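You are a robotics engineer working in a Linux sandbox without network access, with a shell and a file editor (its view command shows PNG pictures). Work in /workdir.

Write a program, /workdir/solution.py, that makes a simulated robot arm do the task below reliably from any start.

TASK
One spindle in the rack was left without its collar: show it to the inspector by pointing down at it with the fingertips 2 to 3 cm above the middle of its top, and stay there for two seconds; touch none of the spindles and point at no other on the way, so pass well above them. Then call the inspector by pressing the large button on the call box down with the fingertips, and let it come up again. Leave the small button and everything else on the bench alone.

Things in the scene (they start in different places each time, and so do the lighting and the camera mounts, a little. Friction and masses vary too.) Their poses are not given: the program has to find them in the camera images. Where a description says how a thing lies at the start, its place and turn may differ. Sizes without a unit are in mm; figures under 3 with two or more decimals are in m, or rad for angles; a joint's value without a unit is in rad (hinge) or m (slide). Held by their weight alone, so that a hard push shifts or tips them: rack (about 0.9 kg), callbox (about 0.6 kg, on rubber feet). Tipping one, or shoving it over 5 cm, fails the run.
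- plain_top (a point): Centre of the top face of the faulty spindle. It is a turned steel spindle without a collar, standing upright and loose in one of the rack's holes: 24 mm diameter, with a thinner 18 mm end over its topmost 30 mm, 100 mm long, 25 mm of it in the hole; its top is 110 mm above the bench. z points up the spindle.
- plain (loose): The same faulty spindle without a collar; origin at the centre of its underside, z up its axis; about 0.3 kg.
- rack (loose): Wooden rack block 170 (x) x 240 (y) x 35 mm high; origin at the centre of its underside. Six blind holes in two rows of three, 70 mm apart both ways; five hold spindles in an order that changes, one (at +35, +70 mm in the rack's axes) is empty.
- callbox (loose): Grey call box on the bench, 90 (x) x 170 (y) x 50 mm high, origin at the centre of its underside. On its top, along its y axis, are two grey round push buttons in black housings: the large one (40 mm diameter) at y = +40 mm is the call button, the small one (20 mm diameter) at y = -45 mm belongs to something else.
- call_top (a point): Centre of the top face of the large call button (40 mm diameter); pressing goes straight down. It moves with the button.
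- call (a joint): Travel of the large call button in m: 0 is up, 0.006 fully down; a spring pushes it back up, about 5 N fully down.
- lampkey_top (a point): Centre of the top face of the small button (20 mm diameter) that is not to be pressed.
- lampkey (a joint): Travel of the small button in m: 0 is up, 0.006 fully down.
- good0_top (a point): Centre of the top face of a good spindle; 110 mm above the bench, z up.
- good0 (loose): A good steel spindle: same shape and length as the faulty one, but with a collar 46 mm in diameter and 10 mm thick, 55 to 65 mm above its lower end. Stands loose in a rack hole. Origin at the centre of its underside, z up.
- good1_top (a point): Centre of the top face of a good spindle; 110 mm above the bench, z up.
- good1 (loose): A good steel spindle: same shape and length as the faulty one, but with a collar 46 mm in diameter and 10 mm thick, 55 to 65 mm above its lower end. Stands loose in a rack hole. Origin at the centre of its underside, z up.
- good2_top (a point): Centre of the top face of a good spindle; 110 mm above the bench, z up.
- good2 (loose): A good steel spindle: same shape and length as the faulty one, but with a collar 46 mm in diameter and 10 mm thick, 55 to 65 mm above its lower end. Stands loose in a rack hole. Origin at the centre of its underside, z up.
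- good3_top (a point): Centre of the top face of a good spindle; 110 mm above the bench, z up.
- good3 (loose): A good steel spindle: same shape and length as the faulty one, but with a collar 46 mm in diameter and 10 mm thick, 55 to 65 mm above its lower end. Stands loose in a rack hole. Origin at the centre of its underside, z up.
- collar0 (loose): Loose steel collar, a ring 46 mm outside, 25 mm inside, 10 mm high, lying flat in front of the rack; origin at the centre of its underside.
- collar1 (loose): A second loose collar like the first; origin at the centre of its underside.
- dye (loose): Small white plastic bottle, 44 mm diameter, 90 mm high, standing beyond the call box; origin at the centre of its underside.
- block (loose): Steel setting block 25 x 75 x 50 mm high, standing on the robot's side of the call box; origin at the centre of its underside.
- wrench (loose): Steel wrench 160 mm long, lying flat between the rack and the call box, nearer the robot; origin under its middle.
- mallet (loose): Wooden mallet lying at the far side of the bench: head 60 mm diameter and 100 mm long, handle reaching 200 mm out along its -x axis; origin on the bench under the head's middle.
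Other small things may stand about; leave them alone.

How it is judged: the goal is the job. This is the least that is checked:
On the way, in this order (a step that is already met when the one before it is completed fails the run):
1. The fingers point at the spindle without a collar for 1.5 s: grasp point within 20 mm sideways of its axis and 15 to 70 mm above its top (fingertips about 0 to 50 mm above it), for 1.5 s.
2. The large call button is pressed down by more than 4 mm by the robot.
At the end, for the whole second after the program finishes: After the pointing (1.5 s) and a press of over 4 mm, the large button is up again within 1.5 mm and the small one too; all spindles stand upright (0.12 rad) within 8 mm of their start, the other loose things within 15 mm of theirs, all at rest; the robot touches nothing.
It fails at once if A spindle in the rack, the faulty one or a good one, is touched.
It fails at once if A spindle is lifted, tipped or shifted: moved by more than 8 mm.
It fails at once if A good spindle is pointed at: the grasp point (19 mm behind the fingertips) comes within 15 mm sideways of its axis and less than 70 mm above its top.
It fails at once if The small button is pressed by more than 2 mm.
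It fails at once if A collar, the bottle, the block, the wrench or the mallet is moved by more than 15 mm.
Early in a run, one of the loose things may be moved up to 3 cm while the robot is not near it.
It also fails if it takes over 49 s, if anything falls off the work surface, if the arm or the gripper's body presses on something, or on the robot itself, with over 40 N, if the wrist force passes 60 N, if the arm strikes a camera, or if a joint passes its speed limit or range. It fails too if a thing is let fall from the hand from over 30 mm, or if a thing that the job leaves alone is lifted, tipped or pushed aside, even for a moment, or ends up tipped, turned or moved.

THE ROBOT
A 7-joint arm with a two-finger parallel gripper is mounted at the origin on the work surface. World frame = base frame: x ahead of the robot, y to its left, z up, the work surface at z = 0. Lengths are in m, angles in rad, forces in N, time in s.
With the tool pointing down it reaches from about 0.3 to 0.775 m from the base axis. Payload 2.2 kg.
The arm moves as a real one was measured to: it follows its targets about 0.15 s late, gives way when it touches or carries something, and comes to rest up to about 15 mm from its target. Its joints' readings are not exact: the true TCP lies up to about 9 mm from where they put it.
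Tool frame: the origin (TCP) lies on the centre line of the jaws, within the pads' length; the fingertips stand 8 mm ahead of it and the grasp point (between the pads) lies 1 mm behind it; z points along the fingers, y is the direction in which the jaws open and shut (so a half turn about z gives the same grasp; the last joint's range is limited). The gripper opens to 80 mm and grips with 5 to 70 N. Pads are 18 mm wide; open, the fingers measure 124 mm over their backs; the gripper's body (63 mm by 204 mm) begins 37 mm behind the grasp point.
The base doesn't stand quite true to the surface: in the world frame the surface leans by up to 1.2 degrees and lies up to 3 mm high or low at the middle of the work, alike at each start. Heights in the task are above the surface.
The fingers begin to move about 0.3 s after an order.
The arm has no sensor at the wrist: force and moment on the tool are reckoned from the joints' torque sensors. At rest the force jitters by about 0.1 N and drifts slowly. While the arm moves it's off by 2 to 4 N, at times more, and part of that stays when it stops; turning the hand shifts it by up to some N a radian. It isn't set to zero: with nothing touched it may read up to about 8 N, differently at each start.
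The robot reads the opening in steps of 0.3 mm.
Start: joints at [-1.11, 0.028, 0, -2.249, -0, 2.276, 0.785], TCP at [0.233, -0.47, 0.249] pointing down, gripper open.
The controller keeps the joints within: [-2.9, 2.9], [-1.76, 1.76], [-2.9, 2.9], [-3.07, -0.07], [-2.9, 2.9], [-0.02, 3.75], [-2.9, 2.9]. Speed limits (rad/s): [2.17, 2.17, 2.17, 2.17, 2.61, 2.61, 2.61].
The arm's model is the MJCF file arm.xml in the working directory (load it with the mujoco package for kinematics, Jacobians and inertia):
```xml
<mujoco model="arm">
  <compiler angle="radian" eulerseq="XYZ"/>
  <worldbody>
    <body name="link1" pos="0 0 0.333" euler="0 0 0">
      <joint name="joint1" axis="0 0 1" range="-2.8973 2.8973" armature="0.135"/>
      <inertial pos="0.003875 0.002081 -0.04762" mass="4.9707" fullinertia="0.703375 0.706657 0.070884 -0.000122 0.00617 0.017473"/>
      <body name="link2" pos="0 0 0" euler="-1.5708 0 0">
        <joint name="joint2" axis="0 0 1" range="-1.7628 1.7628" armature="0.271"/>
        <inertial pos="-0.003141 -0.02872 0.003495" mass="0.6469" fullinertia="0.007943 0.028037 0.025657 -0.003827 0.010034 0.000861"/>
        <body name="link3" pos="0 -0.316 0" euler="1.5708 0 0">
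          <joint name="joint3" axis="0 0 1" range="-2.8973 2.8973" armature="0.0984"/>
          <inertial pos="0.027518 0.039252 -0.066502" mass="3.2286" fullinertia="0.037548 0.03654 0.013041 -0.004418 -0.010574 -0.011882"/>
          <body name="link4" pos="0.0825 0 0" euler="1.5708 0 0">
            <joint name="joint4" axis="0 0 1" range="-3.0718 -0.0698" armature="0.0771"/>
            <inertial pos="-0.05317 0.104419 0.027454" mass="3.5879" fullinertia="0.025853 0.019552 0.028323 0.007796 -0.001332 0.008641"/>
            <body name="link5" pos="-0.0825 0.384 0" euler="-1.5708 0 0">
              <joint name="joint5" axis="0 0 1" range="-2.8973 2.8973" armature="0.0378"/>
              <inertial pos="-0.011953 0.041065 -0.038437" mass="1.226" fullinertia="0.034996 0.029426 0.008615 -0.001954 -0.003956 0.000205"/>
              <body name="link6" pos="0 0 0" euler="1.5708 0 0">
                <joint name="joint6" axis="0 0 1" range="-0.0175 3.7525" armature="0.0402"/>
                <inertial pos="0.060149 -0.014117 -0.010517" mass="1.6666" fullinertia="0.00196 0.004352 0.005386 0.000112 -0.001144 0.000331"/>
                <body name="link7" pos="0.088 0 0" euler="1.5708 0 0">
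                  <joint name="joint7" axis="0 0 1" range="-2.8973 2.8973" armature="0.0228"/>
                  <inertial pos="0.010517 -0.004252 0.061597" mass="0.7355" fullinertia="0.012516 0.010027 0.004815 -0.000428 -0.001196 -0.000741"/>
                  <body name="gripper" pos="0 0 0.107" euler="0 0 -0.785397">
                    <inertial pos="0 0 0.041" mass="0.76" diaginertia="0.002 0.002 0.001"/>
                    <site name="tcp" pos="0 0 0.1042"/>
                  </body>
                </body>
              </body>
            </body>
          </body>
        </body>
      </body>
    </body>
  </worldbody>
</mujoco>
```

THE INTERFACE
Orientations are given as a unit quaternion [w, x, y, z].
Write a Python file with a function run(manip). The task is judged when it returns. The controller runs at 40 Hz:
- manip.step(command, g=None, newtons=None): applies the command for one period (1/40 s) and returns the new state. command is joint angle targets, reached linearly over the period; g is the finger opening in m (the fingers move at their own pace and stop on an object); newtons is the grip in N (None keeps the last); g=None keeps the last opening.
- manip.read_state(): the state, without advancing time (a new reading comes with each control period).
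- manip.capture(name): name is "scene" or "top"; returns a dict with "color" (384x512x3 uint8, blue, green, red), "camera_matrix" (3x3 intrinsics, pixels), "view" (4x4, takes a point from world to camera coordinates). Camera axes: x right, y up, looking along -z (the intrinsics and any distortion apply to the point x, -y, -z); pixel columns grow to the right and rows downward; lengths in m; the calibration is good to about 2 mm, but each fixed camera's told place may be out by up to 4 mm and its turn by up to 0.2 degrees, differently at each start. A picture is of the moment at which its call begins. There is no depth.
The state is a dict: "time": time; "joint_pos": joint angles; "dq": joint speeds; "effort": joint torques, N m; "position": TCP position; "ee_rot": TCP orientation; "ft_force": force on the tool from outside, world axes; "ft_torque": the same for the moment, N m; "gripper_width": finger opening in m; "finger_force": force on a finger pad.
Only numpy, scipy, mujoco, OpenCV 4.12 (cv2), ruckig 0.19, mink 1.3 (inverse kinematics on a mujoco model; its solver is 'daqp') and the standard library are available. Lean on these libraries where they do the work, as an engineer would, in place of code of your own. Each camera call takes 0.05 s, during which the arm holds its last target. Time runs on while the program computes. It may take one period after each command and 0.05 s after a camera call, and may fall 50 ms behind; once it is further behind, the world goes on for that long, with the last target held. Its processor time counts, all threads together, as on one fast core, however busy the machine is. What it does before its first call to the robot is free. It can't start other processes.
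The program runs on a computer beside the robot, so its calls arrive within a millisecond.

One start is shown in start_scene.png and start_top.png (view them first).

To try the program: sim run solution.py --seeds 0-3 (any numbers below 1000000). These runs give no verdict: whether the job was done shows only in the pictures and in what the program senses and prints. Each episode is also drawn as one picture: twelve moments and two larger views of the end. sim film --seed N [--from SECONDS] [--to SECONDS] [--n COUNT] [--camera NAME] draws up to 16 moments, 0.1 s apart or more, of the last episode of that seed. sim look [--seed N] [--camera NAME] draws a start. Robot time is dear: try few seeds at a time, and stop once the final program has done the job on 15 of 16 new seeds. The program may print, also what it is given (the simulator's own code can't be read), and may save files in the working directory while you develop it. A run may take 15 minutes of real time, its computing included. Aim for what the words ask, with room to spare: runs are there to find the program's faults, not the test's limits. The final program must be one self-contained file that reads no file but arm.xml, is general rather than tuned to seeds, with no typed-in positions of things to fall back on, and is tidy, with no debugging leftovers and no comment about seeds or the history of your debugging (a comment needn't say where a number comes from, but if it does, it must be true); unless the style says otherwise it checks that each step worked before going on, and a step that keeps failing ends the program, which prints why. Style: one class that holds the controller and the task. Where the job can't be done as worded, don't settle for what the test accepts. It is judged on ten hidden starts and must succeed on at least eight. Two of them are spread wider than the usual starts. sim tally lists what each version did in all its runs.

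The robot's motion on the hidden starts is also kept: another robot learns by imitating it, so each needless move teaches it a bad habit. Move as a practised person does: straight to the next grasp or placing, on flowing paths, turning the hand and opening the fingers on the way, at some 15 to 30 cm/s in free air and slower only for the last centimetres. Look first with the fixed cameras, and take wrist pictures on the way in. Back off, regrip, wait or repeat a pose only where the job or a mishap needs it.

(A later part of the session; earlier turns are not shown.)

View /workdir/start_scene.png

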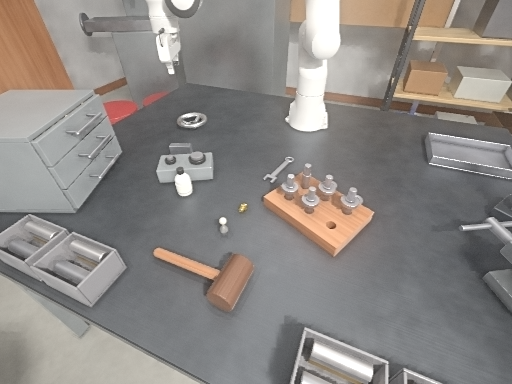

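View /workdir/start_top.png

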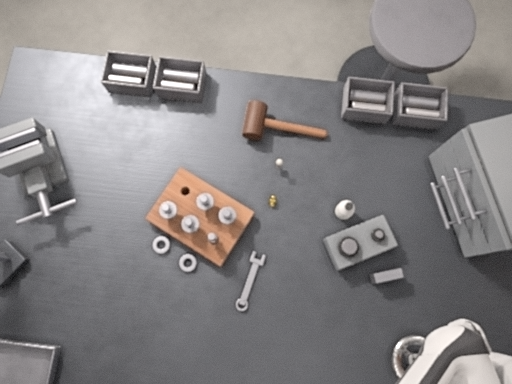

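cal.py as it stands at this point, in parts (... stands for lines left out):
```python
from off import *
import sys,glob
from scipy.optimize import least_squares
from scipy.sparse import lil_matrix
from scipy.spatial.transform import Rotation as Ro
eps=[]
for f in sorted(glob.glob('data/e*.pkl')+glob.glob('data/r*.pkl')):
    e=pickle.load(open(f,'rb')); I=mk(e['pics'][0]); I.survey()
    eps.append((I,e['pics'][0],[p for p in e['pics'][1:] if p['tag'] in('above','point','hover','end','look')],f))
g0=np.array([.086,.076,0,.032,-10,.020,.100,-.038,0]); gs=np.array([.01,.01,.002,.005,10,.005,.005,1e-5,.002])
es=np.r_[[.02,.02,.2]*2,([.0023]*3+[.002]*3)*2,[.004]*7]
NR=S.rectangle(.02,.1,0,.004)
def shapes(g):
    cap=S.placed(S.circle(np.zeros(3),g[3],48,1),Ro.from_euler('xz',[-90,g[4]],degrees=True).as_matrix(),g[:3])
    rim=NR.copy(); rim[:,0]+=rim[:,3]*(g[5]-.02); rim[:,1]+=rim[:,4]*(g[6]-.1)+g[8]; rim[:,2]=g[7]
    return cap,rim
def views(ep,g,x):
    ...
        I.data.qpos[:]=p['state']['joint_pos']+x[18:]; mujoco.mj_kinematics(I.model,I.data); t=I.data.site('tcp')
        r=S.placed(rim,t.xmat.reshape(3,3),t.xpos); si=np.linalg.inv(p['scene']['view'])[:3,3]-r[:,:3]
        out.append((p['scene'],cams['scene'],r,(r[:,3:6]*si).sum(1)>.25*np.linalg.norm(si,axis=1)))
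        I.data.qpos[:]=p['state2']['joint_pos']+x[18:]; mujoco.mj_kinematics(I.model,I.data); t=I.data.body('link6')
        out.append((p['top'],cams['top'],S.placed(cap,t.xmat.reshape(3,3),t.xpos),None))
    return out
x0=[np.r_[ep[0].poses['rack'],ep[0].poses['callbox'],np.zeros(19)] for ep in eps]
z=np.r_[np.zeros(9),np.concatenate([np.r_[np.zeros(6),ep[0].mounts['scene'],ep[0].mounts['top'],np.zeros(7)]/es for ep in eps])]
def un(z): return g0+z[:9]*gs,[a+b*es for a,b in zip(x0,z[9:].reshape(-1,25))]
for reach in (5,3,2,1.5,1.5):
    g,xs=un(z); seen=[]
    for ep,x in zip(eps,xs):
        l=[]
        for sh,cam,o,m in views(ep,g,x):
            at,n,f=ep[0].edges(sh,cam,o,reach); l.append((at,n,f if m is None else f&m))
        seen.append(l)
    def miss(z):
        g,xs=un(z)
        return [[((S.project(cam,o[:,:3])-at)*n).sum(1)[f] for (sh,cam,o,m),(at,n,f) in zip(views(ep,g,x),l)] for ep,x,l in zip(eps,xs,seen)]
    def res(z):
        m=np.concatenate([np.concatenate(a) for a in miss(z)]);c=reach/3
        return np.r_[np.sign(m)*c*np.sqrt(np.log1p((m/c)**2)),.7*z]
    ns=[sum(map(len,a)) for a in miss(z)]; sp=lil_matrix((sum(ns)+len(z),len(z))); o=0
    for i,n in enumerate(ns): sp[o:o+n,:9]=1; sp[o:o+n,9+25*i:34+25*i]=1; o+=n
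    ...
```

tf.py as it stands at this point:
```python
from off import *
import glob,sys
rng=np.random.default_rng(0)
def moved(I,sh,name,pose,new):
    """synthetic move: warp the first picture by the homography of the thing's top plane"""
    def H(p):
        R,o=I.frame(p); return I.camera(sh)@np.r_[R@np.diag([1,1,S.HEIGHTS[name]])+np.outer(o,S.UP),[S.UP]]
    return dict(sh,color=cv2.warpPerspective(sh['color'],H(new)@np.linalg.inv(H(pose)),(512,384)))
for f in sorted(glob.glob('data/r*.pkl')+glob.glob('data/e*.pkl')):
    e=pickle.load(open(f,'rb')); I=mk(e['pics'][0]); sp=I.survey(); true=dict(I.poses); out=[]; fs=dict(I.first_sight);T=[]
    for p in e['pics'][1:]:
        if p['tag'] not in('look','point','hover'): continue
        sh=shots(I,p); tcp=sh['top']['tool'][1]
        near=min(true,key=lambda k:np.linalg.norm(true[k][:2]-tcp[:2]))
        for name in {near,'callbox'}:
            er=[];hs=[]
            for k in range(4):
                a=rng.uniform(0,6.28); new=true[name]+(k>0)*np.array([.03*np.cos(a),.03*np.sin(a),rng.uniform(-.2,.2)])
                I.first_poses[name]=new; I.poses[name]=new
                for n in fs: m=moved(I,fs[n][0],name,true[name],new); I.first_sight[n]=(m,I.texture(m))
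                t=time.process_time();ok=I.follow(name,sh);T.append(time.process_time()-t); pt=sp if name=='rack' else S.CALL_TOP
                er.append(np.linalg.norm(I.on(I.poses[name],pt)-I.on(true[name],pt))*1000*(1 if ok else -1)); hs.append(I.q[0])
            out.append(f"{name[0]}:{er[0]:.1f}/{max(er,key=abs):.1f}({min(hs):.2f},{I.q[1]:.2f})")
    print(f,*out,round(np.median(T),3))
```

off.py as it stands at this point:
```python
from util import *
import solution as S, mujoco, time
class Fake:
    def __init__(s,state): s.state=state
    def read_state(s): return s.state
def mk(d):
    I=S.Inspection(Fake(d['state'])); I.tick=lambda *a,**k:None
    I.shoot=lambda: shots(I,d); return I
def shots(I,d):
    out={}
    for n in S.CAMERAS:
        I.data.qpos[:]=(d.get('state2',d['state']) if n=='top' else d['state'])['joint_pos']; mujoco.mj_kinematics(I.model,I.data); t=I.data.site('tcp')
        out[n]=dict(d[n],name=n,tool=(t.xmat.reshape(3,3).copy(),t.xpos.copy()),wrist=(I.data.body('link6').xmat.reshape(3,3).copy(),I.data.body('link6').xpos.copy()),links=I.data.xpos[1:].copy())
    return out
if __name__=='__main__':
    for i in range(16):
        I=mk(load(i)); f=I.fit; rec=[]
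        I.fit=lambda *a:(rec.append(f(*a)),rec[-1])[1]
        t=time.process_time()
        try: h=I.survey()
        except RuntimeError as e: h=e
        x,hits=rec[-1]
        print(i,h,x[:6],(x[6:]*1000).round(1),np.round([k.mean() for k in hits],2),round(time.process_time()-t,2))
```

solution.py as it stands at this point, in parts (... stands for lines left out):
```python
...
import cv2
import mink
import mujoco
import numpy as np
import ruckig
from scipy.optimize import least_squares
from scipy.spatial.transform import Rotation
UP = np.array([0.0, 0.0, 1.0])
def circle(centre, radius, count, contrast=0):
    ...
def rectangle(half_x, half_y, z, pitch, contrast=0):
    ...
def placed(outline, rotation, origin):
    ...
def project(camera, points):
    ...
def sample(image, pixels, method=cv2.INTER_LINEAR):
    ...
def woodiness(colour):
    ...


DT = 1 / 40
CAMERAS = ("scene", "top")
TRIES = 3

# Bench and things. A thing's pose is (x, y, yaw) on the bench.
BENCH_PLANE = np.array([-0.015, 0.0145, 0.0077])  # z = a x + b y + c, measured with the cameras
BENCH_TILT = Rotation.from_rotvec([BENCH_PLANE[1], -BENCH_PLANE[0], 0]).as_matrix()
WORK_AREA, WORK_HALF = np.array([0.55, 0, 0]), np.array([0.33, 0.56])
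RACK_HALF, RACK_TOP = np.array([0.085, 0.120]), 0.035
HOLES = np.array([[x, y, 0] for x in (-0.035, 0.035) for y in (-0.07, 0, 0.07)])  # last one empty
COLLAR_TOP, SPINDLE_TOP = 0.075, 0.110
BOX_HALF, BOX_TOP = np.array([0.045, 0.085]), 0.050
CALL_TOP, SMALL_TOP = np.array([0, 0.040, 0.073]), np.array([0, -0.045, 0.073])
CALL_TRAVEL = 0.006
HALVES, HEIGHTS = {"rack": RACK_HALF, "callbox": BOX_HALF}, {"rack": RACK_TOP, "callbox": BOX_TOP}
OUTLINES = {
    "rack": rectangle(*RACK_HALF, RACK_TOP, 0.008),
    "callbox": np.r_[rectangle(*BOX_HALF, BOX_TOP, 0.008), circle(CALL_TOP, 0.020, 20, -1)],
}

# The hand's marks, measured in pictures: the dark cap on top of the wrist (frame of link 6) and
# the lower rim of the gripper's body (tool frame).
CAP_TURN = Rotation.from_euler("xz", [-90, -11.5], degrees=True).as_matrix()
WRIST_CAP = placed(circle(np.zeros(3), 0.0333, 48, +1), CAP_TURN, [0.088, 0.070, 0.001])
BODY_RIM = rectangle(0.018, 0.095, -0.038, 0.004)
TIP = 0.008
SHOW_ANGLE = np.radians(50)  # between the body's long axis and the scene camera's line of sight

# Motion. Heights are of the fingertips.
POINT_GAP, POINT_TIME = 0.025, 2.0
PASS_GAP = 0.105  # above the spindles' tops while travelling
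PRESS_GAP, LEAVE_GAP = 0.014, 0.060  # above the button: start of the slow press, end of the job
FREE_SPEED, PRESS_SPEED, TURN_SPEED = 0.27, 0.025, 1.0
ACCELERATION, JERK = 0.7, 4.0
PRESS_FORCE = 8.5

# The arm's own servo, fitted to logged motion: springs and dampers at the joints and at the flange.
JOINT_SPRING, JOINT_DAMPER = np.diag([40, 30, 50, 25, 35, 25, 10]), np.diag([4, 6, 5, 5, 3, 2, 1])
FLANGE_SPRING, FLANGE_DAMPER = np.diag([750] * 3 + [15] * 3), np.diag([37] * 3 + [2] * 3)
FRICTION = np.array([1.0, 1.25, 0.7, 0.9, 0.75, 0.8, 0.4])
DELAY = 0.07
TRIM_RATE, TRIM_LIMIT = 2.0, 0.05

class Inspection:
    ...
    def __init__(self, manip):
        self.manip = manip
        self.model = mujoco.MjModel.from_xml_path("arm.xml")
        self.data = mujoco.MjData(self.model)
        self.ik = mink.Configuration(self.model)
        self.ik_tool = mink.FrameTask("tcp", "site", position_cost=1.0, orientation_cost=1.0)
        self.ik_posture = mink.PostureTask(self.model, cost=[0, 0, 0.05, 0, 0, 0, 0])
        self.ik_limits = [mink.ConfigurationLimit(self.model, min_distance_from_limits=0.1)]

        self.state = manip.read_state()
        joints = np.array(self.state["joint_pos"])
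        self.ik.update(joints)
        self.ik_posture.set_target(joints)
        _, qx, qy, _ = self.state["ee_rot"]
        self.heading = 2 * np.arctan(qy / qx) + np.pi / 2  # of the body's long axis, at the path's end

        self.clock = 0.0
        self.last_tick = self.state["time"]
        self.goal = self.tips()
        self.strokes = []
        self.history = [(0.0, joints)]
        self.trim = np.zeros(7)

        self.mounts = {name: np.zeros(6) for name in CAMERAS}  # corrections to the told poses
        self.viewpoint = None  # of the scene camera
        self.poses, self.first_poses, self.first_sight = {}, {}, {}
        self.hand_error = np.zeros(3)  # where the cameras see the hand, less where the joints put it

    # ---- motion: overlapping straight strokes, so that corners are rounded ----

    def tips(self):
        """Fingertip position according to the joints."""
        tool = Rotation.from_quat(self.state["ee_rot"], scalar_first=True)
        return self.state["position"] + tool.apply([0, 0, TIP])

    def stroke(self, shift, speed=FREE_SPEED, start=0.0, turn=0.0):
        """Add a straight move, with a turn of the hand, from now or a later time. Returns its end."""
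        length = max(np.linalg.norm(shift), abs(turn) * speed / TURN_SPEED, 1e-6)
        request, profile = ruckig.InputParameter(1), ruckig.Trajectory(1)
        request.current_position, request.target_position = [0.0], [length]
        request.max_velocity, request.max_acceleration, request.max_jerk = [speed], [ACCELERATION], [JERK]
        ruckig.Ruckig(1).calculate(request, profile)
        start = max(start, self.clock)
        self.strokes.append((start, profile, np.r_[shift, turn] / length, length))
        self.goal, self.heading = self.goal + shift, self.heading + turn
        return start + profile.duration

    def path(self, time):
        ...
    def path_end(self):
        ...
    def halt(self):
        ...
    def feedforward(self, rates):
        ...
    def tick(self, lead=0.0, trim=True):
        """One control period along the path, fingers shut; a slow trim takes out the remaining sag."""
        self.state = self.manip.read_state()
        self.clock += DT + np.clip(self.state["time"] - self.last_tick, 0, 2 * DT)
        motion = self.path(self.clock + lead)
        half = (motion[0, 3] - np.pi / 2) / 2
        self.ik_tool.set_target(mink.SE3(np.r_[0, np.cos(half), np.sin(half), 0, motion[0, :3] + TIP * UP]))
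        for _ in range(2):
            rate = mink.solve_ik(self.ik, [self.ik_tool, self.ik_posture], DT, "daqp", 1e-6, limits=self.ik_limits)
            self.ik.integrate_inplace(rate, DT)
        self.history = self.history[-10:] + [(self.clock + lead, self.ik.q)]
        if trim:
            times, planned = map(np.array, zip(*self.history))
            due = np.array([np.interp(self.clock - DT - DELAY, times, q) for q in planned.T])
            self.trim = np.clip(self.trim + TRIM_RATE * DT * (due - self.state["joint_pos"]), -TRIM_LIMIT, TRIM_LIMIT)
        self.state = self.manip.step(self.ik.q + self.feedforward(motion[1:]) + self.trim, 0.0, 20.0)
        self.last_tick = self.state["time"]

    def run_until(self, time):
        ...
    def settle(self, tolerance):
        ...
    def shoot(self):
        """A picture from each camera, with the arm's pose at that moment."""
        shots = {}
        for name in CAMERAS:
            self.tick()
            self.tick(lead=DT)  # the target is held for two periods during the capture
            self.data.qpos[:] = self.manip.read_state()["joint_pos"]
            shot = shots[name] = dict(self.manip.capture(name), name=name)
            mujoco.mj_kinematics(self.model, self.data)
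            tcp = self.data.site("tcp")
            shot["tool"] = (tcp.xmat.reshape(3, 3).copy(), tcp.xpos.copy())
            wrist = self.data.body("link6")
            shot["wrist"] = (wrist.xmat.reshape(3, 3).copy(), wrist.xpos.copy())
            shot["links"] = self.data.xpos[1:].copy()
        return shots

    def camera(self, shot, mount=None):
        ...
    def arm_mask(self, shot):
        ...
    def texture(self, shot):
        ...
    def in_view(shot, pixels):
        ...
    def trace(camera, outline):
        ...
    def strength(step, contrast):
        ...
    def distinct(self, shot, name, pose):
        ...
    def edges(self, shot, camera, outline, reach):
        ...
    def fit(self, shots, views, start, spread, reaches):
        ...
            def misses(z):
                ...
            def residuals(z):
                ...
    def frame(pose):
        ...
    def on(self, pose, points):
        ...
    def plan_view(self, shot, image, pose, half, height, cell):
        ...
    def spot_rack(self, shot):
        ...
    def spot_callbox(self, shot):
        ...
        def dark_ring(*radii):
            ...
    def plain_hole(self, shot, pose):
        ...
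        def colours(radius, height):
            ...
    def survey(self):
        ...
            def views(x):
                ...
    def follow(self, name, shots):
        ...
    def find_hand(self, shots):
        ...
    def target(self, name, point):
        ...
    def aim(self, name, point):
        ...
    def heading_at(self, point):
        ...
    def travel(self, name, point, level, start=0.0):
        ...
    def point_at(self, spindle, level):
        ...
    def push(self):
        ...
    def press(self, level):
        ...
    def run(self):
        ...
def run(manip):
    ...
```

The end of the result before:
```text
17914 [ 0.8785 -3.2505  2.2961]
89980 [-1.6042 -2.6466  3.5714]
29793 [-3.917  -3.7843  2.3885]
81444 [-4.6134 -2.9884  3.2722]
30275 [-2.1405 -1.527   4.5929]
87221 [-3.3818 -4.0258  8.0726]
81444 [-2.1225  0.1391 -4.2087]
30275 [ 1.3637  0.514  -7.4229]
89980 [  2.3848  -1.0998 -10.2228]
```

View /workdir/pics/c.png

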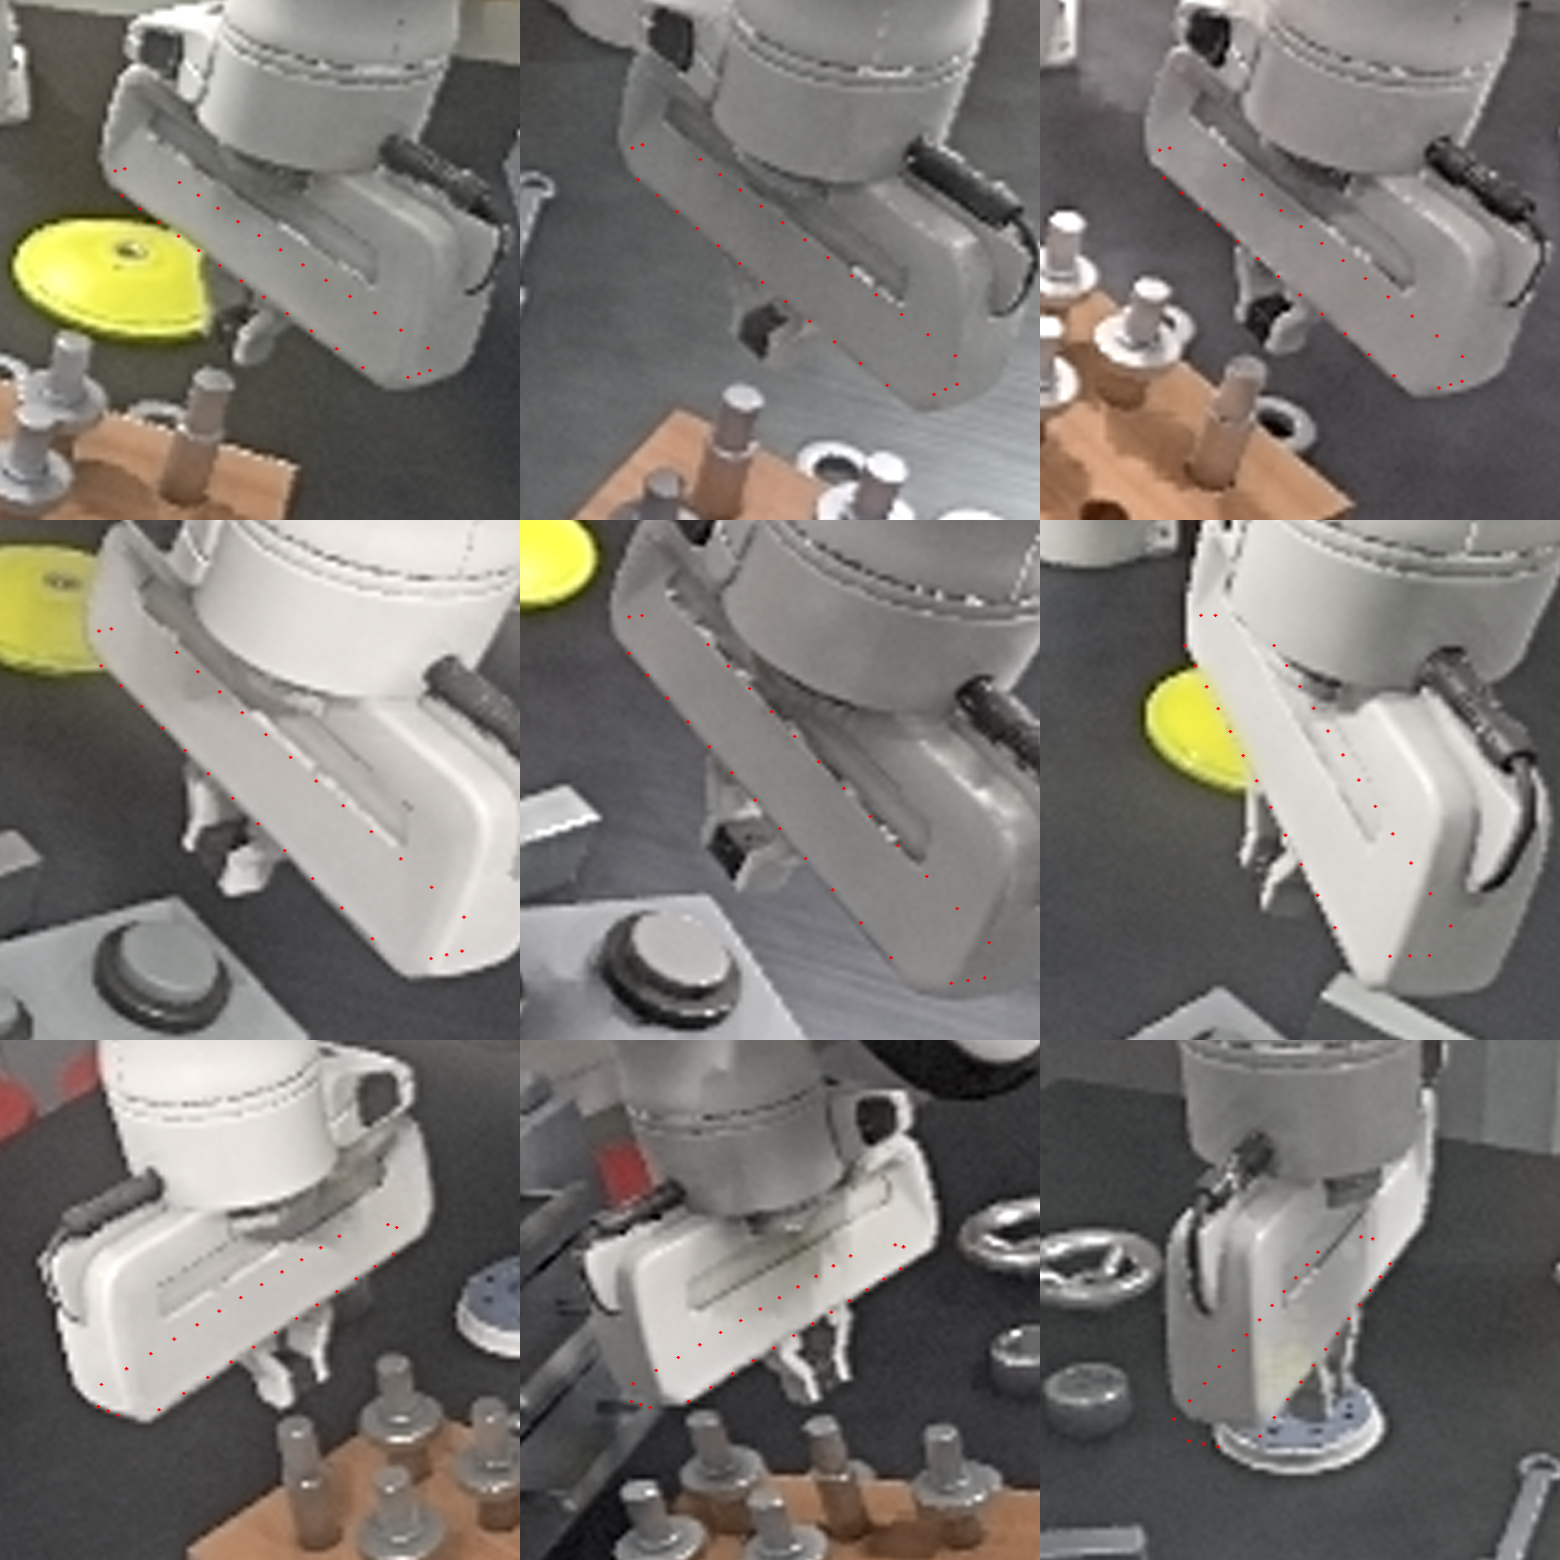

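```bash
cd /workdir; mkdir -p old; mv data/r35423.pkl data/r40412.pkl data/r86217.pkl old/; python - <<'E'
s=open('cal.py').read()
s=s.replace("g0=np.array([.086,.076,0,.032,-10,.020,.100,-.038,0]); gs=np.array([.01,.01,.002,.005,10,.005,.005,1e-5,.002])",
"g0=np.array([.088,.070,0.001,.0333,-11.5,.018,.096,-.038,0,0]); gs=np.array([.01,.01,.005,.005,10,.005,.005,.005,.005,.005])")
s=s.replace("rim[:,0]+=rim[:,3]*(g[5]-.02);","rim[:,0]+=rim[:,3]*(g[5]-.02)+g[9];")
s=s.replace("np.zeros(9)","np.zeros(10)").replace("z[:9]","z[:10]").replace("z[9:]","z[10:]").replace(":9]=1",":10]=1").replace("9+25*i:34+25*i","10+25*i:35+25*i")
s=s.replace("(5,3,2,1.5,1.5)","(5,4,3,2,1.5)").replace("'end','look')]","'end','look')][:5]")
open('cal.py','w').write(s)
E
time python cal.py
```

```text
g [  0.089    0.0668   0.0013   0.0334 -11.7301   0.0173   0.0955  -0.039    0.0001  -0.0027]
data/e16002.pkl [ 0.9  4.5 -0.2  0.3  0.2  0.8  2.1] [array([-0.6,  0.2, -2.6]), array([-0.6,  0.5, -2.6])] [ 1.6  1.3  0.9 -1.4  1.3 -1.1 -0.9 -1.9 -3.   2.5  0.1  1.1]
     [0.13 0.21 0.21 0.14 0.4  0.14 0.77 0.09 0.28 0.13 0.13 0.14]
data/e52433.pkl [ 0.2  0.8 -0.7 -4.8  3.8 -5.   4.8] [array([-2.6,  2. , -2.9]), array([-2.7, -1.8, -3. ])] [-0.9 -0.7  1.3 -2.3  0.4 -0.1 -0.6 -1.5 -4.1 -0.4  1.9 -1.6]
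     [0.13 0.19 0.25 0.37 0.19 0.14 0.25 0.13 0.24 0.14 0.19 0.12]
data/e61058.pkl [ 1.   4.   2.4 -3.9  1.8 -3.8 -0.9] [array([-2.4,  3.1, -4.9]), array([-3.9,  1.2, -4.9])] [-0.2  1.3  2.6 -1.  -1.3 -0.4 -1.7  1.6 -2.  -0.9 -2.9  1.7]
     [0.15 0.57 0.12 0.19 0.15 0.21 0.12 0.21 0.18 0.14 0.26 0.13]
data/e62592.pkl [-0.4  0.2 -1.5 -2.8 -0.2  4.   1.6] [array([-0.1, -1.1, -0.8]), array([-0.9, -0.8, -0.7])] [ 0.3 -2.1 -1.7  0.7  0.3 -1.7 -1.3 -2.1 -2.8  2.4 -0.5  1.8]
     [0.17 0.19 0.24 0.13 0.66 0.16 0.16 0.15 0.14 0.11 0.11 0.13]
data/r17914.pkl [ 0.  -0.2 -2.3 -6.2  1.  -3.6  3.6] [array([-2.7, -2.7, -2.6]), array([-3.4, -0.9, -2.8])] [-0.2  3.5 -2.1 -1.   0.7  1.6  0.7 -1.  -2.5  1.  -0.6 -1. ]
     [0.09 0.36 0.37 0.2  0.23 0.33 0.22 0.15 0.27 0.12 0.12 0.25]
data/r29793.pkl [ 2.4 -1.2 -1.6 -7.2  0.2 -4.7  5.6] [array([-3.9, -1.5, -2.5]), array([-3.5,  1.9, -2.8])] [-1.4 -0.1  1.6 -1.3 -0.2 -0.9  0.9  1.2 -2.2 -1.3 -1.2 -1.2]
     [0.11 0.21 0.2  0.22 0.17 0.33 0.16 0.11 0.17 0.09 0.21 0.34]
data/r30275.pkl [ 2.4  2.2 -3.7 -2.9  3.8 -3.2  1.6] [array([-2.2,  0.7, -3. ]), array([-1.8, -1.3, -3.1])] [ 2.5 -0.6  2.3 -1.3  2.3 -1.8 -0.4 -3.  -0.2  2.3 -1.7  0.7]
     [0.22 0.29 0.24 0.13 0.13 0.21 0.18 0.22 0.19 0.15 0.29 0.2  0.28 0.23]
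data/r81444.pkl [-0.3  3.7  1.8 -2.5  3.5 -4.8  1.5] [array([-2.3,  2.1, -3.9]), array([-3.1,  0.1, -4. ])] [ 0.5 -1.  -0.4  0.8  0.5  1.9  0.2  2.6 -2.4  0.6  0.9 -1.7]
     [0.13 0.18 0.23 0.23 0.25 0.14 0.18 0.15 0.17 0.13 0.23 0.12 0.29 0.11]
data/r87221.pkl [-2.1  3.7  2.8 -4.1  8.1 -3.7  2. ] [array([-2.5,  2.2, -4.6]), array([-3. ,  0.6, -4.7])] [ 1.2  2.1  0.2 -0.3 -0.5  1.7  0.1  0.6 -2.8  0.8 -2.3  1.5]
     [0.12 0.25 0.17 0.22 0.16 0.19 0.15 0.15 0.15 0.15 0.26 0.12]
data/r89980.pkl [-1.5  1.6  1.5 -4.2  5.9 -1.7  2.1] [array([-2.5, -0.3, -2.8]), array([-2.1,  0.8, -2.9])] [ 1.9  1.6 -2.8 -1.   0.2  0.2  2.6 -0.4 -3.4  0.3 -1.6  1.8]
     [0.09 0.15 0.43 0.16 0.18 0.12 0.13 0.12 0.14 0.1  0.16 0.15 0.1  0.16]

real	0m22.525s
user	0m56.581s
sys	0m0.348s
```

```bash
cd /workdir; cp old/*.pkl data/; cat > cal2.py <<'E'
from off import *
import sys,glob
from scipy.optimize import least_squares
from scipy.sparse import lil_matrix
from scipy.spatial.transform import Rotation as Ro
from scipy.optimize._numdiff import approx_derivative,group_columns
def touches(e,f):
    L=e['log'];t=np.array([l[0]['time'] for l in L]);F=np.array([l[0]['ft_force'][2] for l in L]);P=np.array([l[0]['position'] for l in L]);out=[]
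    I=None
    lo=P[:,2].argmin()
    if P[lo,2]<.1: out.append(('call',L[lo][0]['joint_pos']))
    if any(k in f for k in('81444','17914','30275','89980','29793','87221')):
        m=np.where(t<e['pics'][4 if '89980' not in f else 5]['state']['time']-1.2)[0]; k=m[P[m,2].argmin()]; out.append(('spindle',L[k][0]['joint_pos']))
    return out
eps=[]
for f in sorted(glob.glob('data/e*.pkl')+glob.glob('data/r*.pkl')):
    e=pickle.load(open(f,'rb')); I=mk(e['pics'][0]); sp=I.survey()
    eps.append((I,e['pics'][0],[p for p in e['pics'][1:] if p['tag'] in('above','point','hover','end','look')][:5],f,touches(e,f),sp))
sym=float(sys.argv[1])
names='capx capy capz r tilt hx hy rz ry rx q1 q2 q3 q4 q5 q6 q7 c2 c4 ba bb bc btn'.split()
g0=np.array([.088,.068,0,.0333,-11.5,.018,.096,-.038,0,0]+[0]*9+[-.015,.0145,.0077,.073]); gs=np.array([.01,.01,sym,.005,10,.005,.005,.003,.005,sym]+[.01]*7+[2e-4,2e-4,.005,.005,.004,.003]);G=len(g0)
es=np.r_[[.02,.02,.2]*2,([.0023]*3+[.002]*3)*2];E=18
NR=S.rectangle(.02,.1,0,.004)
def shapes(g):
    cap=S.placed(S.circle(np.zeros(3),g[3],48,1),Ro.from_euler('xz',[-90,g[4]],degrees=True).as_matrix(),g[:3])
    rim=NR.copy(); rim[:,0]+=rim[:,3]*(g[5]-.02)+g[9]; rim[:,1]+=rim[:,4]*(g[6]-.1)+g[8]; rim[:,2]=g[7]
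    return cap,rim
def fk(I,q,g):
    I.data.qpos[:]=q; mujoco.mj_forward(I.model,I.data); tau=I.data.qfrc_bias
    I.data.qpos[:]=q+g[10:17]-np.array([0,g[17],0,g[18],0,0,0])*tau; mujoco.mj_kinematics(I.model,I.data)
def views(ep,g,x):
    I,d,ps=ep[:3]; cap,rim=shapes(g); out=[]; S.BENCH_PLANE[:]=g[19:22]
    cams={n:I.camera(dict(d[n],name=n),m) for n,m in zip(S.CAMERAS,x[6:18].reshape(2,6))}
    for n in S.CAMERAS:
        for name,p in zip(S.OUTLINES,(x[:3],x[3:6])): out.append((d[n],cams[n],S.placed(DI[ep[3],n,name],*I.frame(p)),None))
    for p in ps:
        fk(I,p['state']['joint_pos'],g); t=I.data.site('tcp')
        r=S.placed(rim,t.xmat.reshape(3,3),t.xpos); si=I.viewpoint-r[:,:3]
        out.append((p['scene'],cams['scene'],r,(r[:,3:6]*si).sum(1)>.25*np.linalg.norm(si,axis=1)))
        fk(I,p['state2']['joint_pos'],g); t=I.data.body('link6')
        out.append((p['top'],cams['top'],S.placed(cap,t.xmat.reshape(3,3),t.xpos),None))
    return out
def tres(ep,g,x):
    I=ep[0];o=[]
    for k,q in ep[4]:
        fk(I,q,g);z=I.data.site('tcp').xpos[2]-.008
        o.append(z-(I.on(x[:3],ep[5])[2] if k=='spindle' else I.on(x[3:6],np.array([0,.04,g[22]-.006]))[2]))
    return np.array(o)*1000
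DI={(ep[3],n,name):ep[0].distinct(dict(ep[1][n],name=n),name,ep[0].poses[name]) for ep in eps for n in S.CAMERAS for name in S.OUTLINES}
x0=[np.r_[ep[0].poses['rack'],ep[0].poses['callbox'],np.zeros(12)] for ep in eps]
z=np.r_[np.zeros(G),np.concatenate([np.r_[np.zeros(6),ep[0].mounts['scene'],ep[0].mounts['top']]/es for ep in eps])]
def un(z): return g0+z[:G]*gs,[a+b*es for a,b in zip(x0,z[G:].reshape(-1,E))]
for reach in (5,4,3,2,1.5):
    g,xs=un(z); seen=[]
    for ep,x in zip(eps,xs):
        l=[]
        for sh,cam,o,m in views(ep,g,x):
            at,n,f=ep[0].edges(sh,cam,o,reach); l.append((at,n,f if m is None else f&m))
        seen.append(l)
    def miss(z):
        g,xs=un(z)
        return [[((S.project(cam,o[:,:3])-at)*n).sum(1)[f] for (sh,cam,o,m),(at,n,f) in zip(views(ep,g,x),l)]+[tres(ep,g,x)] for ep,x,l in zip(eps,xs,seen)]
    def res(z):
        c=reach/3;o=[]
        for a in miss(z):
            m=np.concatenate(a[:-1]);o+=[np.sign(m)*c*np.sqrt(np.log1p((m/c)**2)),a[-1]*2]
        return np.concatenate(o+[.7*z])
    ns=[sum(map(len,a)) for a in miss(z)]; sp=lil_matrix((sum(ns)+len(z),len(z))); o=0
    for i,n in enumerate(ns): sp[o:o+n,:G]=1; sp[o:o+n,G+E*i:G+E+E*i]=1; o+=n
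    for i in range(len(z)): sp[o+i,i]=1
    gr=group_columns(sp)
    r=least_squares(res,z,jac=lambda z:approx_derivative(res,z,method='2-point',sparsity=(sp,gr)).toarray(),max_nfev=8);z=r.x
g,xs=un(z); print('cost',r.cost,{n:round(float(v)*1000,3) for n,v in zip(names,g)})
for ep,x,m in zip(eps,xs,miss(z)):
    I=ep[0]; offs=[]
    for p in (ep[2][1],ep[2][-1]):
        fk(I,p['state']['joint_pos'],g);offs.append(((I.data.site('tcp').xpos-p['state']['position'])*1000).round(1))
    print(ep[3],*offs,(x[6:18]*1000).round(1),'touch',m[-1].round(1),np.round([np.median(abs(a)) if len(a) else 0 for a in m[:-1]],1))
E
export OMP_NUM_THREADS=2; (python cal2.py 1e-5 > c_a.txt &  python cal2.py .005 > c_b.txt; wait); cat c_a.txt c_b.txt
```

```text
cost 345.1510454897778 {'capx': 89.218, 'capy': 71.376, 'capz': 0.0, 'r': 33.295, 'tilt': -11056.493, 'hx': 17.509, 'hy': 96.979, 'rz': -41.211, 'ry': -0.838, 'rx': 0.0, 'q1': 1.851, 'q2': -6.159, 'q3': 0.69, 'q4': -8.381, 'q5': 23.702, 'q6': -6.774, 'q7': -5.277, 'c2': 0.14, 'c4': 0.154, 'ba': -8.149, 'bb': 14.461, 'bc': 4.132, 'btn': 72.25}
data/e16002.pkl [-7.2  0.9 -5. ] [-5.8  4.3 -4.9] [ 0.9  1.5  0.7 -2.1  1.  -2.1 -1.5 -2.5 -2.5  2.8  0.4  0.5] touch [0.2] [0.1 0.2 0.2 0.2 0.2 0.1 0.4 0.2 0.3 0.1 0.2 0.1]
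data/e52433.pkl [-2.8  6.7 -5. ] [-7.1 -0.5 -5.5] [ 1.1 -0.4 -0.6 -2.2 -0.5  1.2  0.8 -2.5 -3.  -1.5  1.  -0.2] touch [-0.1] [0.2 0.2 0.1 0.3 0.2 0.1 0.1 0.1 0.3 0.1 0.3 0.1]
data/e61058.pkl [-4.7  5.8 -6.1] [-7.2  1.7 -5.9] [ 0.4  1.9  3.1 -1.  -1.1 -0.1 -3.2  1.8 -0.2 -1.1 -2.3  0.5] touch [0.3] [0.1 0.6 0.1 0.2 0.2 0.2 0.1 0.1 0.2 0.2 0.2 0.1]
data/e62592.pkl [-6.8 -0.8 -3.6] [-5.8  3.7 -3.5] [-0.7 -2.8 -0.5  0.5 -0.  -2.2 -1.1 -3.  -2.3  2.1  0.1  2.6] touch [-0.1] [0.1 0.2 0.1 0.1 0.8 0.2 0.2 0.1 0.1 0.1 0.1 0.1]
data/r17914.pkl [-7.1 -0.2 -4.3] [-5.8  4.  -4.5] [-0.8  2.8 -0.8 -1.8 -0.2  2.2  2.  -1.2 -0.3  0.8 -0.8  0.4] touch [ 0.2 -0.2] [0.1 0.4 0.3 0.2 0.2 0.4 0.1 0.1 0.2 0.1 0.1 0.3]
data/r29793.pkl [-7.1 -0.4 -4.3] [-4.3  5.4 -4.3] [-0.9 -0.5  3.3 -1.5 -0.1 -1.9  0.7  1.4  0.6 -1.2 -1.6 -2.2] touch [-0.2  0. ] [0.1 0.2 0.2 0.2 0.2 0.3 0.1 0.1 0.1 0.1 0.3 0.4]
data/r30275.pkl [-3.5  6.6 -5.7] [-7.4  1.3 -6.1] [ 1.7 -1.3  1.8 -1.8  1.4 -0.9  0.4 -3.9  0.6  1.2 -1.6  1.7] touch [-0.2 -0.3] [0.1 0.4 0.1 0.2 0.1 0.2 0.1 0.2 0.2 0.2 0.5 0.2 0.2 0.3]
data/r35423.pkl [-6.9  1.  -4. ] [-5.   4.9 -4.6] [ 0.2 -1.7 -0.2 -0.6 -0.8 -3.2 -1.1  1.8  0.3  0.3  2.1  2.8] touch [-0.2] [0.2 0.2 0.2 0.1 0.1 0.1 0.2 0.1 0.2 0.2 0.1 0.1]
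data/r40412.pkl [-5.3  4.5 -3.9] [-6.8  1.3 -4.4] [-0.3  1.7 -2.8  0.5 -1.2  0.5 -1.4  0.2 -0.8  0.1  1.2  2. ] touch [-0.1] [0.2 0.2 0.2 0.2 0.2 0.2 0.1 0.1 0.1 0.1 0.1 0.1 0.3 0.2]
data/r81444.pkl [-4.9  5.5 -5.2] [-7.3  1.1 -5.5] [ 0.9 -0.6  0.   0.3  0.4  1.4  0.6  1.9 -0.7  0.1  0.5 -2.4] touch [0.  0.2] [0.2 0.2 0.2 0.2 0.3 0.2 0.2 0.1 0.2 0.1 0.3 0.1 0.2 0.1]
data/r86217.pkl [-6.8 -1.2 -3.6] [-5.3  4.3 -4.2] [-0.3  1.  -1.7 -0.9 -0.8 -1.8 -1.4  0.3 -2.7 -0.2  1.9 -1.4] touch [-0.4] [0.1 0.1 0.2 0.2 0.5 0.2 0.1 0.2 0.2 0.1 0.1 0.2]
data/r87221.pkl [-4.4  6.  -5.8] [-6.8  2.9 -6. ] [ 0.8  2.1  1.3 -0.8  0.1  2.4  1.1  0.4 -0.1  0.3 -2.3  2.5] touch [0.4 0.3] [0.2 0.2 0.2 0.2 0.2 0.2 0.1 0.1 0.1 0.1 0.4 0.1]
data/r89980.pkl [-7.1  1.5 -4.8] [-5.6  4.5 -5. ] [ 1.7  1.1 -1.4 -1.6 -0.7 -0.9  2.9  0.  -1.3  1.2 -1.1  3.6] touch [ 0.2 -0.2] [0.1 0.2 0.2 0.1 0.2 0.1 0.2 0.1 0.2 0.1 0.2 0.1 0.1 0.1]
cost 347.23563574418034 {'capx': 89.271, 'capy': 71.423, 'capz': 1.75, 'r': 33.305, 'tilt': -11102.762, 'hx': 17.379, 'hy': 97.02, 'rz': -41.031, 'ry': -0.394, 'rx': 1.175, 'q1': 3.132, 'q2': -7.188, 'q3': 1.616, 'q4': -9.343, 'q5': 20.36, 'q6': -6.512, 'q7': -1.029, 'c2': 0.158, 'c4': 0.119, 'ba': -8.614, 'bb': 14.571, 'bc': 4.476, 'btn': 72.225}
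data/e16002.pkl [-7.6  1.9 -4.9] [-5.5  5.5 -4.8] [ 0.6  2.   0.6 -1.7  1.2 -1.8 -1.8 -2.1 -2.4  3.3  0.6  0.4] touch [0.2] [0.1 0.2 0.2 0.2 0.1 0.1 0.5 0.1 0.3 0.1 0.1 0.1]
data/e52433.pkl [-2.2  7.6 -4.9] [-7.8  0.5 -5.5] [ 1.1 -0.1 -0.6 -2.  -0.4  1.9  0.7 -2.4 -2.9 -1.3  1.  -0.3] touch [-0.1] [0.2 0.1 0.1 0.3 0.2 0.1 0.1 0.1 0.3 0.1 0.2 0.1]
data/e61058.pkl [-4.5  6.9 -6.1] [-7.6  2.8 -5.9] [ 0.4  2.3  2.8 -0.7 -0.9  0.8 -3.3  2.  -0.1 -0.8 -2.3  0.6] touch [0.3] [0.1 0.6 0.1 0.2 0.2 0.1 0.1 0.2 0.2 0.1 0.1 0.1]
data/e62592.pkl [-7.2 -0.1 -3.4] [-5.5  4.7 -3.4] [-0.7 -2.6 -0.5  0.5 -0.  -2.  -1.5 -2.8 -2.3  2.5  0.3  2.2] touch [-0.1] [0.2 0.2 0.1 0.1 0.5 0.1 0.2 0.1 0.1 0.1 0.1 0.1]
data/r17914.pkl [-7.6  0.7 -4.2] [-5.7  4.9 -4.3] [-0.7  2.9 -0.7 -1.9 -0.1  2.   1.9 -1.3 -0.3  0.7 -0.8  0.2] touch [ 0.2 -0.2] [0.1 0.4 0.3 0.2 0.2 0.4 0.1 0.1 0.2 0.1 0.1 0.3]
data/r29793.pkl [-7.6  0.5 -4.2] [-4.   6.2 -4.1] [-0.8 -0.5  3.3 -1.6 -0.2 -1.9  0.5  1.2  0.5 -1.4 -1.5 -2.5] touch [-0.2  0. ] [0.1 0.2 0.2 0.2 0.2 0.3 0.1 0.1 0.1 0.1 0.3 0.4]
data/r30275.pkl [-3.   7.6 -5.6] [-7.9  2.3 -6.1] [ 1.6 -1.6  1.7 -2.3  1.5 -0.6  0.3 -4.   0.7  1.2 -1.6  1.7] touch [-0.2 -0.3] [0.1 0.3 0.1 0.1 0.1 0.2 0.1 0.2 0.1 0.2 0.5 0.2 0.2 0.2]
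data/r35423.pkl [-7.2  2.  -3.9] [-4.8  5.7 -4.4] [ 0.3 -2.2  0.2 -1.  -0.7 -3.2 -1.4  1.3  0.3 -0.3  2.2  2.7] touch [-0.2] [0.2 0.2 0.1 0.1 0.1 0.2 0.1 0.1 0.1 0.2 0.1 0.1]
data/r40412.pkl [-4.9  5.5 -3.7] [-7.1  2.2 -4.2] [-0.4  1.7 -3.1  0.3 -1.1  0.3 -1.6  0.2 -0.7  0.2  1.2  1.6] touch [-0.1] [0.2 0.2 0.2 0.2 0.2 0.2 0.1 0.1 0.1 0.1 0.1 0.2 0.3 0.2]
data/r81444.pkl [-4.6  6.6 -5.2] [-7.8  2.2 -5.5] [ 0.8 -0.6 -0.1  0.1  0.4  1.4  0.4  2.  -0.6  0.2  0.7 -2.4] touch [0.  0.2] [0.2 0.2 0.2 0.2 0.3 0.1 0.2 0.2 0.2 0.1 0.3 0.1 0.2 0.1]
data/r86217.pkl [-7.3 -0.4 -3.5] [-5.2  5.1 -4. ] [-0.1  1.1 -1.8 -0.9 -0.8 -1.8 -1.7  0.1 -2.7 -0.4  2.  -1.7] touch [-0.4] [0.1 0.2 0.2 0.2 0.5 0.2 0.2 0.2 0.2 0.2 0.1 0.1]
data/r87221.pkl [-4.1  7.1 -5.7] [-7.1  3.9 -5.9] [ 0.8  2.   1.2 -1.   0.2  2.6  0.9  0.4 -0.   0.4 -2.2  2.5] touch [0.4 0.3] [0.2 0.2 0.2 0.2 0.2 0.2 0.1 0.2 0.1 0.1 0.3 0.1]
data/r89980.pkl [-7.4  2.5 -4.7] [-5.5  5.5 -4.9] [ 1.8  0.9 -1.  -1.8 -0.7 -0.9  2.8 -0.3 -1.2  0.8 -1.1  3.6] touch [ 0.2 -0.1] [0.1 0.1 0.2 0.1 0.2 0.1 0.2 0.1 0.1 0.1 0.1 0.1 0.2 0.1]
```

```bash
cd /workdir; python - <<'E'
s=open('solution.py').read()
def rep(a,b):
    global s
    assert s.count(a)==1,a
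    s=s.replace(a,b)
def between(a,b,new):
    global s
    i=s.index(a);j=s.index(b,i);s=s[:i]+new+s[j:]
rep("[-0.015, 0.0145, 0.0077])  # z = a x + b y + c, measured with the cameras","[-0.0081, 0.0145, 0.0041])  # z = a x + b y + c, measured")
rep("np.array([0, 0.040, 0.073]), np.array([0, -0.045, 0.073])","np.array([0, 0.040, 0.072]), np.array([0, -0.045, 0.072])")
rep("[-90, -11.5]","[-90, -11]")
rep("[0.088, 0.070, 0.001]","[0.0892, 0.0714, 0]")
rep("rectangle(0.018, 0.095, -0.038, 0.004)","rectangle(0.0175, 0.0975, -0.0412, 0.004)")
rep('''# The arm's own servo''','''# The joints' true angles less their readings, fitted to pictures and touches: an offset, and a
# give (rad per N m) under the arm's weight.
JOINT_OFFSET = np.array([1.9, -6.2, 0.7, -8.4, 23.7, -6.8, -5.3]) * 1e-3
JOINT_GIVE = np.array([0, 0.140, 0, 0.154, 0, 0, 0]) * 1e-3

# The arm's own servo''')
between("        self.state = manip.read_state()\n","        self.clock = 0.0",'''        self.sense(manip.read_state())
        self.ik.update(self.joints)
        self.ik_posture.set_target(self.joints)
        long_axis = self.frame_of(self.data.site("tcp"))[0][:, 1]
        self.heading = np.arctan2(-long_axis[1], -long_axis[0])  # of the gripper's body, at the path's end

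''')
rep("[(0.0, joints)]","[(0.0, self.joints)]")
between("    def tips(self)","    def stroke",'''    def sense(self, state):
        """Take in a state, and pose the model at the joints' true angles."""
        self.state = state
        self.data.qpos[:] = state["joint_pos"]
        mujoco.mj_forward(self.model, self.data)
        self.joints = state["joint_pos"] + JOINT_OFFSET - JOINT_GIVE * self.data.qfrc_bias
        self.data.qpos[:] = self.joints
        mujoco.mj_kinematics(self.model, self.data)

    @staticmethod
    def frame_of(part):
        return part.xmat.reshape(3, 3).copy(), part.xpos.copy()

    def tips(self):
        """Fingertip position according to the joints."""
        rotation, tcp = self.frame_of(self.data.site("tcp"))
        return tcp + TIP * rotation[:, 2]

''')
rep('''        self.state = self.manip.read_state()
        self.clock''','''        self.sense(self.manip.read_state())
        self.clock''')
rep('(due - self.state["joint_pos"])','(due - self.joints)')
rep('''        self.state = self.manip.step(self.ik.q + self.feedforward(motion[1:]) + self.trim, 0.0, 20.0)
''','''        as_read = self.ik.q - (self.joints - self.state["joint_pos"])
        self.sense(self.manip.step(as_read + self.feedforward(motion[1:]) + self.trim, 0.0, 20.0))
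''')
between('            self.data.qpos[:] = self.manip.read_state()',"        return shots",'''            shots[name] = dict(self.manip.capture(name), name=name, links=self.data.xpos[1:].copy(),
                               tool=self.frame_of(self.data.site("tcp")), wrist=self.frame_of(self.data.body("link6")))
''')
open('solution.py','w').write(s)
s=open('off.py').read()
s=s.replace("I.data.qpos[:]=(d.get('state2',d['state']) if n=='top' else d['state'])['joint_pos']; mujoco.mj_kinematics(I.model,I.data);","I.sense(d.get('state2',d['state']) if n=='top' else d['state']);")
open('off.py','w').write(s)
E
cat > th.py <<'E'
from off import *
import glob
Z=[]
for f in sorted(glob.glob('data/r*.pkl')+glob.glob('data/e*.pkl')):
    e=pickle.load(open(f,'rb')); I=mk(e['pics'][0]); sp=I.survey(); out=[]
    fit=I.fit; rec=[]; I.fit=lambda *a:(rec.append(fit(*a)),rec[-1])[1]
    for p in [p for p in e['pics'][1:] if p['tag'] in('look','point','hover')][:5]:
        I.hand_error=np.zeros(3); ok=I.find_hand(shots(I,p)); out.append(f"{'' if ok else 'NO'}{(rec[-1][0]*1000).round(1)}{[int(h.sum()) for h in rec[-1][1]]}"); Z.append(rec[-1][0]*1000)
    print(f[5:],*out)
print(np.mean(Z,0),np.std(Z,0),np.abs(Z).max(0))
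E
python th.py; python off.py
```

```text
e16002.pkl NO[1.6 1.8 0.2][9, 48] [1.7 1.3 0.3][43, 47]
e52433.pkl [ 0.8 -0.9 -0. ][54, 48] [ 0.8 -0.3  3.3][31, 48]
e61058.pkl [-1.8  2.3 -0.1][48, 46] NO[-1.8  2.  -0.4][8, 48]
e62592.pkl NO[ 2.7  2.6 -8.2][2, 46] [ 1.3 -0.2  0.7][51, 48]
r17914.pkl [ 2.3 -1.9 -0.1][38, 47] [ 2.8 -0.8 -0.7][53, 47] [ 2.8 -0.9 -0.6][53, 48] [ 2.2 -0.7 -0.8][47, 45]
r29793.pkl [-1.7 -2.8  0.1][39, 38] [-1.8 -1.6 -0.4][53, 48] [-1.8 -1.6 -0.4][54, 48] [-0.2  0.6 -0.1][47, 31]
r30275.pkl [ 0.3  1.4 -0.6][54, 47] [ 0.7  2.1 -0.4][43, 48] [ 0.8  2.  -0.4][45, 44] [0.6 0.4 1.3][54, 46] [0.4 1.8 1.2][53, 46]
r35423.pkl [-1.   0.4 -0.3][55, 48] [-1.5  0.1 -0.7][53, 48] [-1.6  0.2 -0.5][51, 48] [-1.7  0.   1.2][48, 48]
r40412.pkl [ 2.5  1.4 -1.6][52, 47] [ 2.4  1.3 -1.5][56, 48] [ 2.4  1.5 -1.1][55, 48] [ 2.3  1.5 -1.2][57, 48] [ 3.1  1.5 -1.5][37, 48]
r81444.pkl [-1.3  0.1 -0.1][54, 48] [-1.2 -0.1 -0.5][57, 45] [-1.2 -0.1 -0.5][58, 47] [-1.7 -0.1  0.5][55, 47] [-1.4  0.3 -0. ][57, 48]
r86217.pkl [0.8 0.6 0.3][49, 45] [ 0.4  0.5 -1.3][50, 48] [ 0.3  0.7 -1.4][48, 48] [1.3 0.1 0.8][51, 46]
r87221.pkl [-0.1  0.2 -2.3][55, 47] [ 0.1  0.2 -1.9][51, 44] [-0.   0.2 -2. ][48, 46] [1.1 0.1 1. ][47, 46]
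r89980.pkl [ 0.9 -0.7  0.6][39, 48] [ 0.9 -0.5  0.4][44, 48] [ 1.  -0.4  0.1][48, 47] [ 0.9 -0.6  0.5][45, 47] [ 1.5 -1.1 -3. ][39, 47]
[ 0.4556  0.2927 -0.4634] [1.5133 1.1604 1.5529] [3.1492 2.7865 8.248 ]
0 [-0.035  0.     0.11 ] [ 0.4508  0.1927 -0.5409  0.4702 -0.1852  0.0849] [ 0.2 -2.9 -0.5  1.3  0.6 -2.7 -0.5 -1.9 -2.1  1.6 -0.9  1.6] [0.77 0.88 0.99 1.  ] 0.23
1 [ 0.035 -0.07   0.11 ] [ 0.6202 -0.1417  0.7983  0.6537  0.1951  0.1356] [-1.8  2.4  1.8 -1.5 -1.9  0.3 -1.6  0.6 -0.9 -0.4 -1.8  0.7] [0.88 0.64 1.   1.  ] 0.22
2 [0.035 0.    0.11 ] [ 0.5341  0.2513 -0.233   0.5797 -0.1535 -0.4916] [ 1.   0.8  2.2 -1.2  0.7 -1.5  0.2 -1.9 -2.3  1.8  0.1  0.9] [0.84 0.9  0.95 1.  ] 0.21
3 [-0.035 -0.07   0.11 ] [ 0.5517 -0.3228 -0.2894  0.5514  0.3259 -0.0219] [ 0.9  1.3  0.8  0.2  0.1  1.9  0.9 -0.2 -0.6  0.1  1.2 -1. ] [0.65 0.92 1.   0.96] 0.22
4 [-0.035 -0.07   0.11 ] [ 0.5737  0.1976 -0.2493  0.523  -0.2796 -0.0821] [ 0.6 -1.1 -0.9 -1.1 -1.1 -2.9  0.5  0.2  1.6  0.2  0.5  3. ] [0.76 0.92 1.   1.  ] 0.24
5 [0.035 0.    0.11 ] [ 0.4623 -0.1767  0.0408  0.4952  0.2335 -0.2924] [-0.8 -0.8 -2.9  0.3 -1.5 -0.2  0.   1.3 -2.3 -1.3  1.4  0.7] [0.75 0.93 0.98 1.  ] 0.23
6 [-0.035  0.07   0.11 ] [ 0.4539  0.1675 -0.1493  0.511  -0.2406  0.1253] [ 0.1  0.7 -1.1 -0.7  0.1 -1.   0.4  0.8 -1.8 -0.7  0.   0.7] [0.81 0.92 1.   1.  ] 0.23
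7 [ 0.035 -0.07   0.11 ] [ 0.6008 -0.1125 -0.2732  0.6318  0.2366  0.682 ] [ 0.3  0.4 -0.4  0.8  0.2  2.6  0.4  0.3 -0.9 -0.3  1.1 -1.9] [0.78 0.89 1.   0.98] 0.21
8 [-0.035  0.07   0.11 ] [ 0.5308  0.1734 -0.1311  0.5438 -0.1671 -0.1598] [-0.1  1.6  0.5 -1.3  0.6  0.2  0.1  0.2 -1.6 -0.2  0.2 -0.7] [0.9  0.94 1.   0.95] 0.21
9 [-0.035  0.     0.11 ] [ 0.6369 -0.3028  0.2941  0.6522  0.2851  0.5064] [ 1.7 -0.6  2.3 -0.2 -0.7 -0.1  0.6 -2.5  0.2  2.4  0.1  1.4] [0.77 0.79 1.   0.98] 0.22
10 [-0.035 -0.07   0.11 ] [ 0.6348  0.2332 -0.2914  0.6255 -0.1681  0.531 ] [ 1.   0.4 -0.3 -1.5  0.  -2.5  1.  -0.1 -1.1  0.4  0.4  2.2] [0.86 0.94 1.   1.  ] 0.2
11 [-0.035  0.07   0.11 ] [ 0.4778  0.1818 -0.6982  0.4481 -0.3201 -0.415 ] [-1.2  1.  -0.4 -0.7  0.3 -1.2 -0.7  0.7 -2.5 -0.6 -0.8  0.1] [0.82 0.86 1.   1.  ] 0.2
12 [ 0.035 -0.07   0.11 ] [ 0.6328 -0.1403 -0.2108  0.6338  0.2666 -0.5643] [-0.5  1.1  0.6 -0.3 -0.5  1.7 -0.2  0.4 -0.4 -0.2  0.3 -1. ] [0.71 0.89 1.   0.98] 0.19
13 [-0.035  0.     0.11 ] [ 0.5365 -0.2261 -0.5826  0.5884  0.2441 -0.2497] [-0.  -0.6  1.2  0.2  0.6  1.9 -0.5 -1.4 -1.7  1.1  0.4 -1.8] [0.74 0.95 1.   0.92] 0.19
14 [-0.035 -0.07   0.11 ] [ 0.6447 -0.1647  0.3686  0.6754  0.1847  0.121 ] [-0.7  1.6  0.8 -0.3 -1.  -1.7 -0.4  0.5 -0.7 -0.5 -0.5  1.6] [0.81 0.92 0.86 1.  ] 0.2
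15 [-0.035  0.     0.11 ] [ 0.6602  0.223  -0.2483  0.6283 -0.1398  0.0005] [-1.1  0.8  1.  -1.3  0.5 -2.5 -1.   0.  -0.   0.2 -1.9  1. ] [0.9  0.92 1.   0.92] 0.21
```

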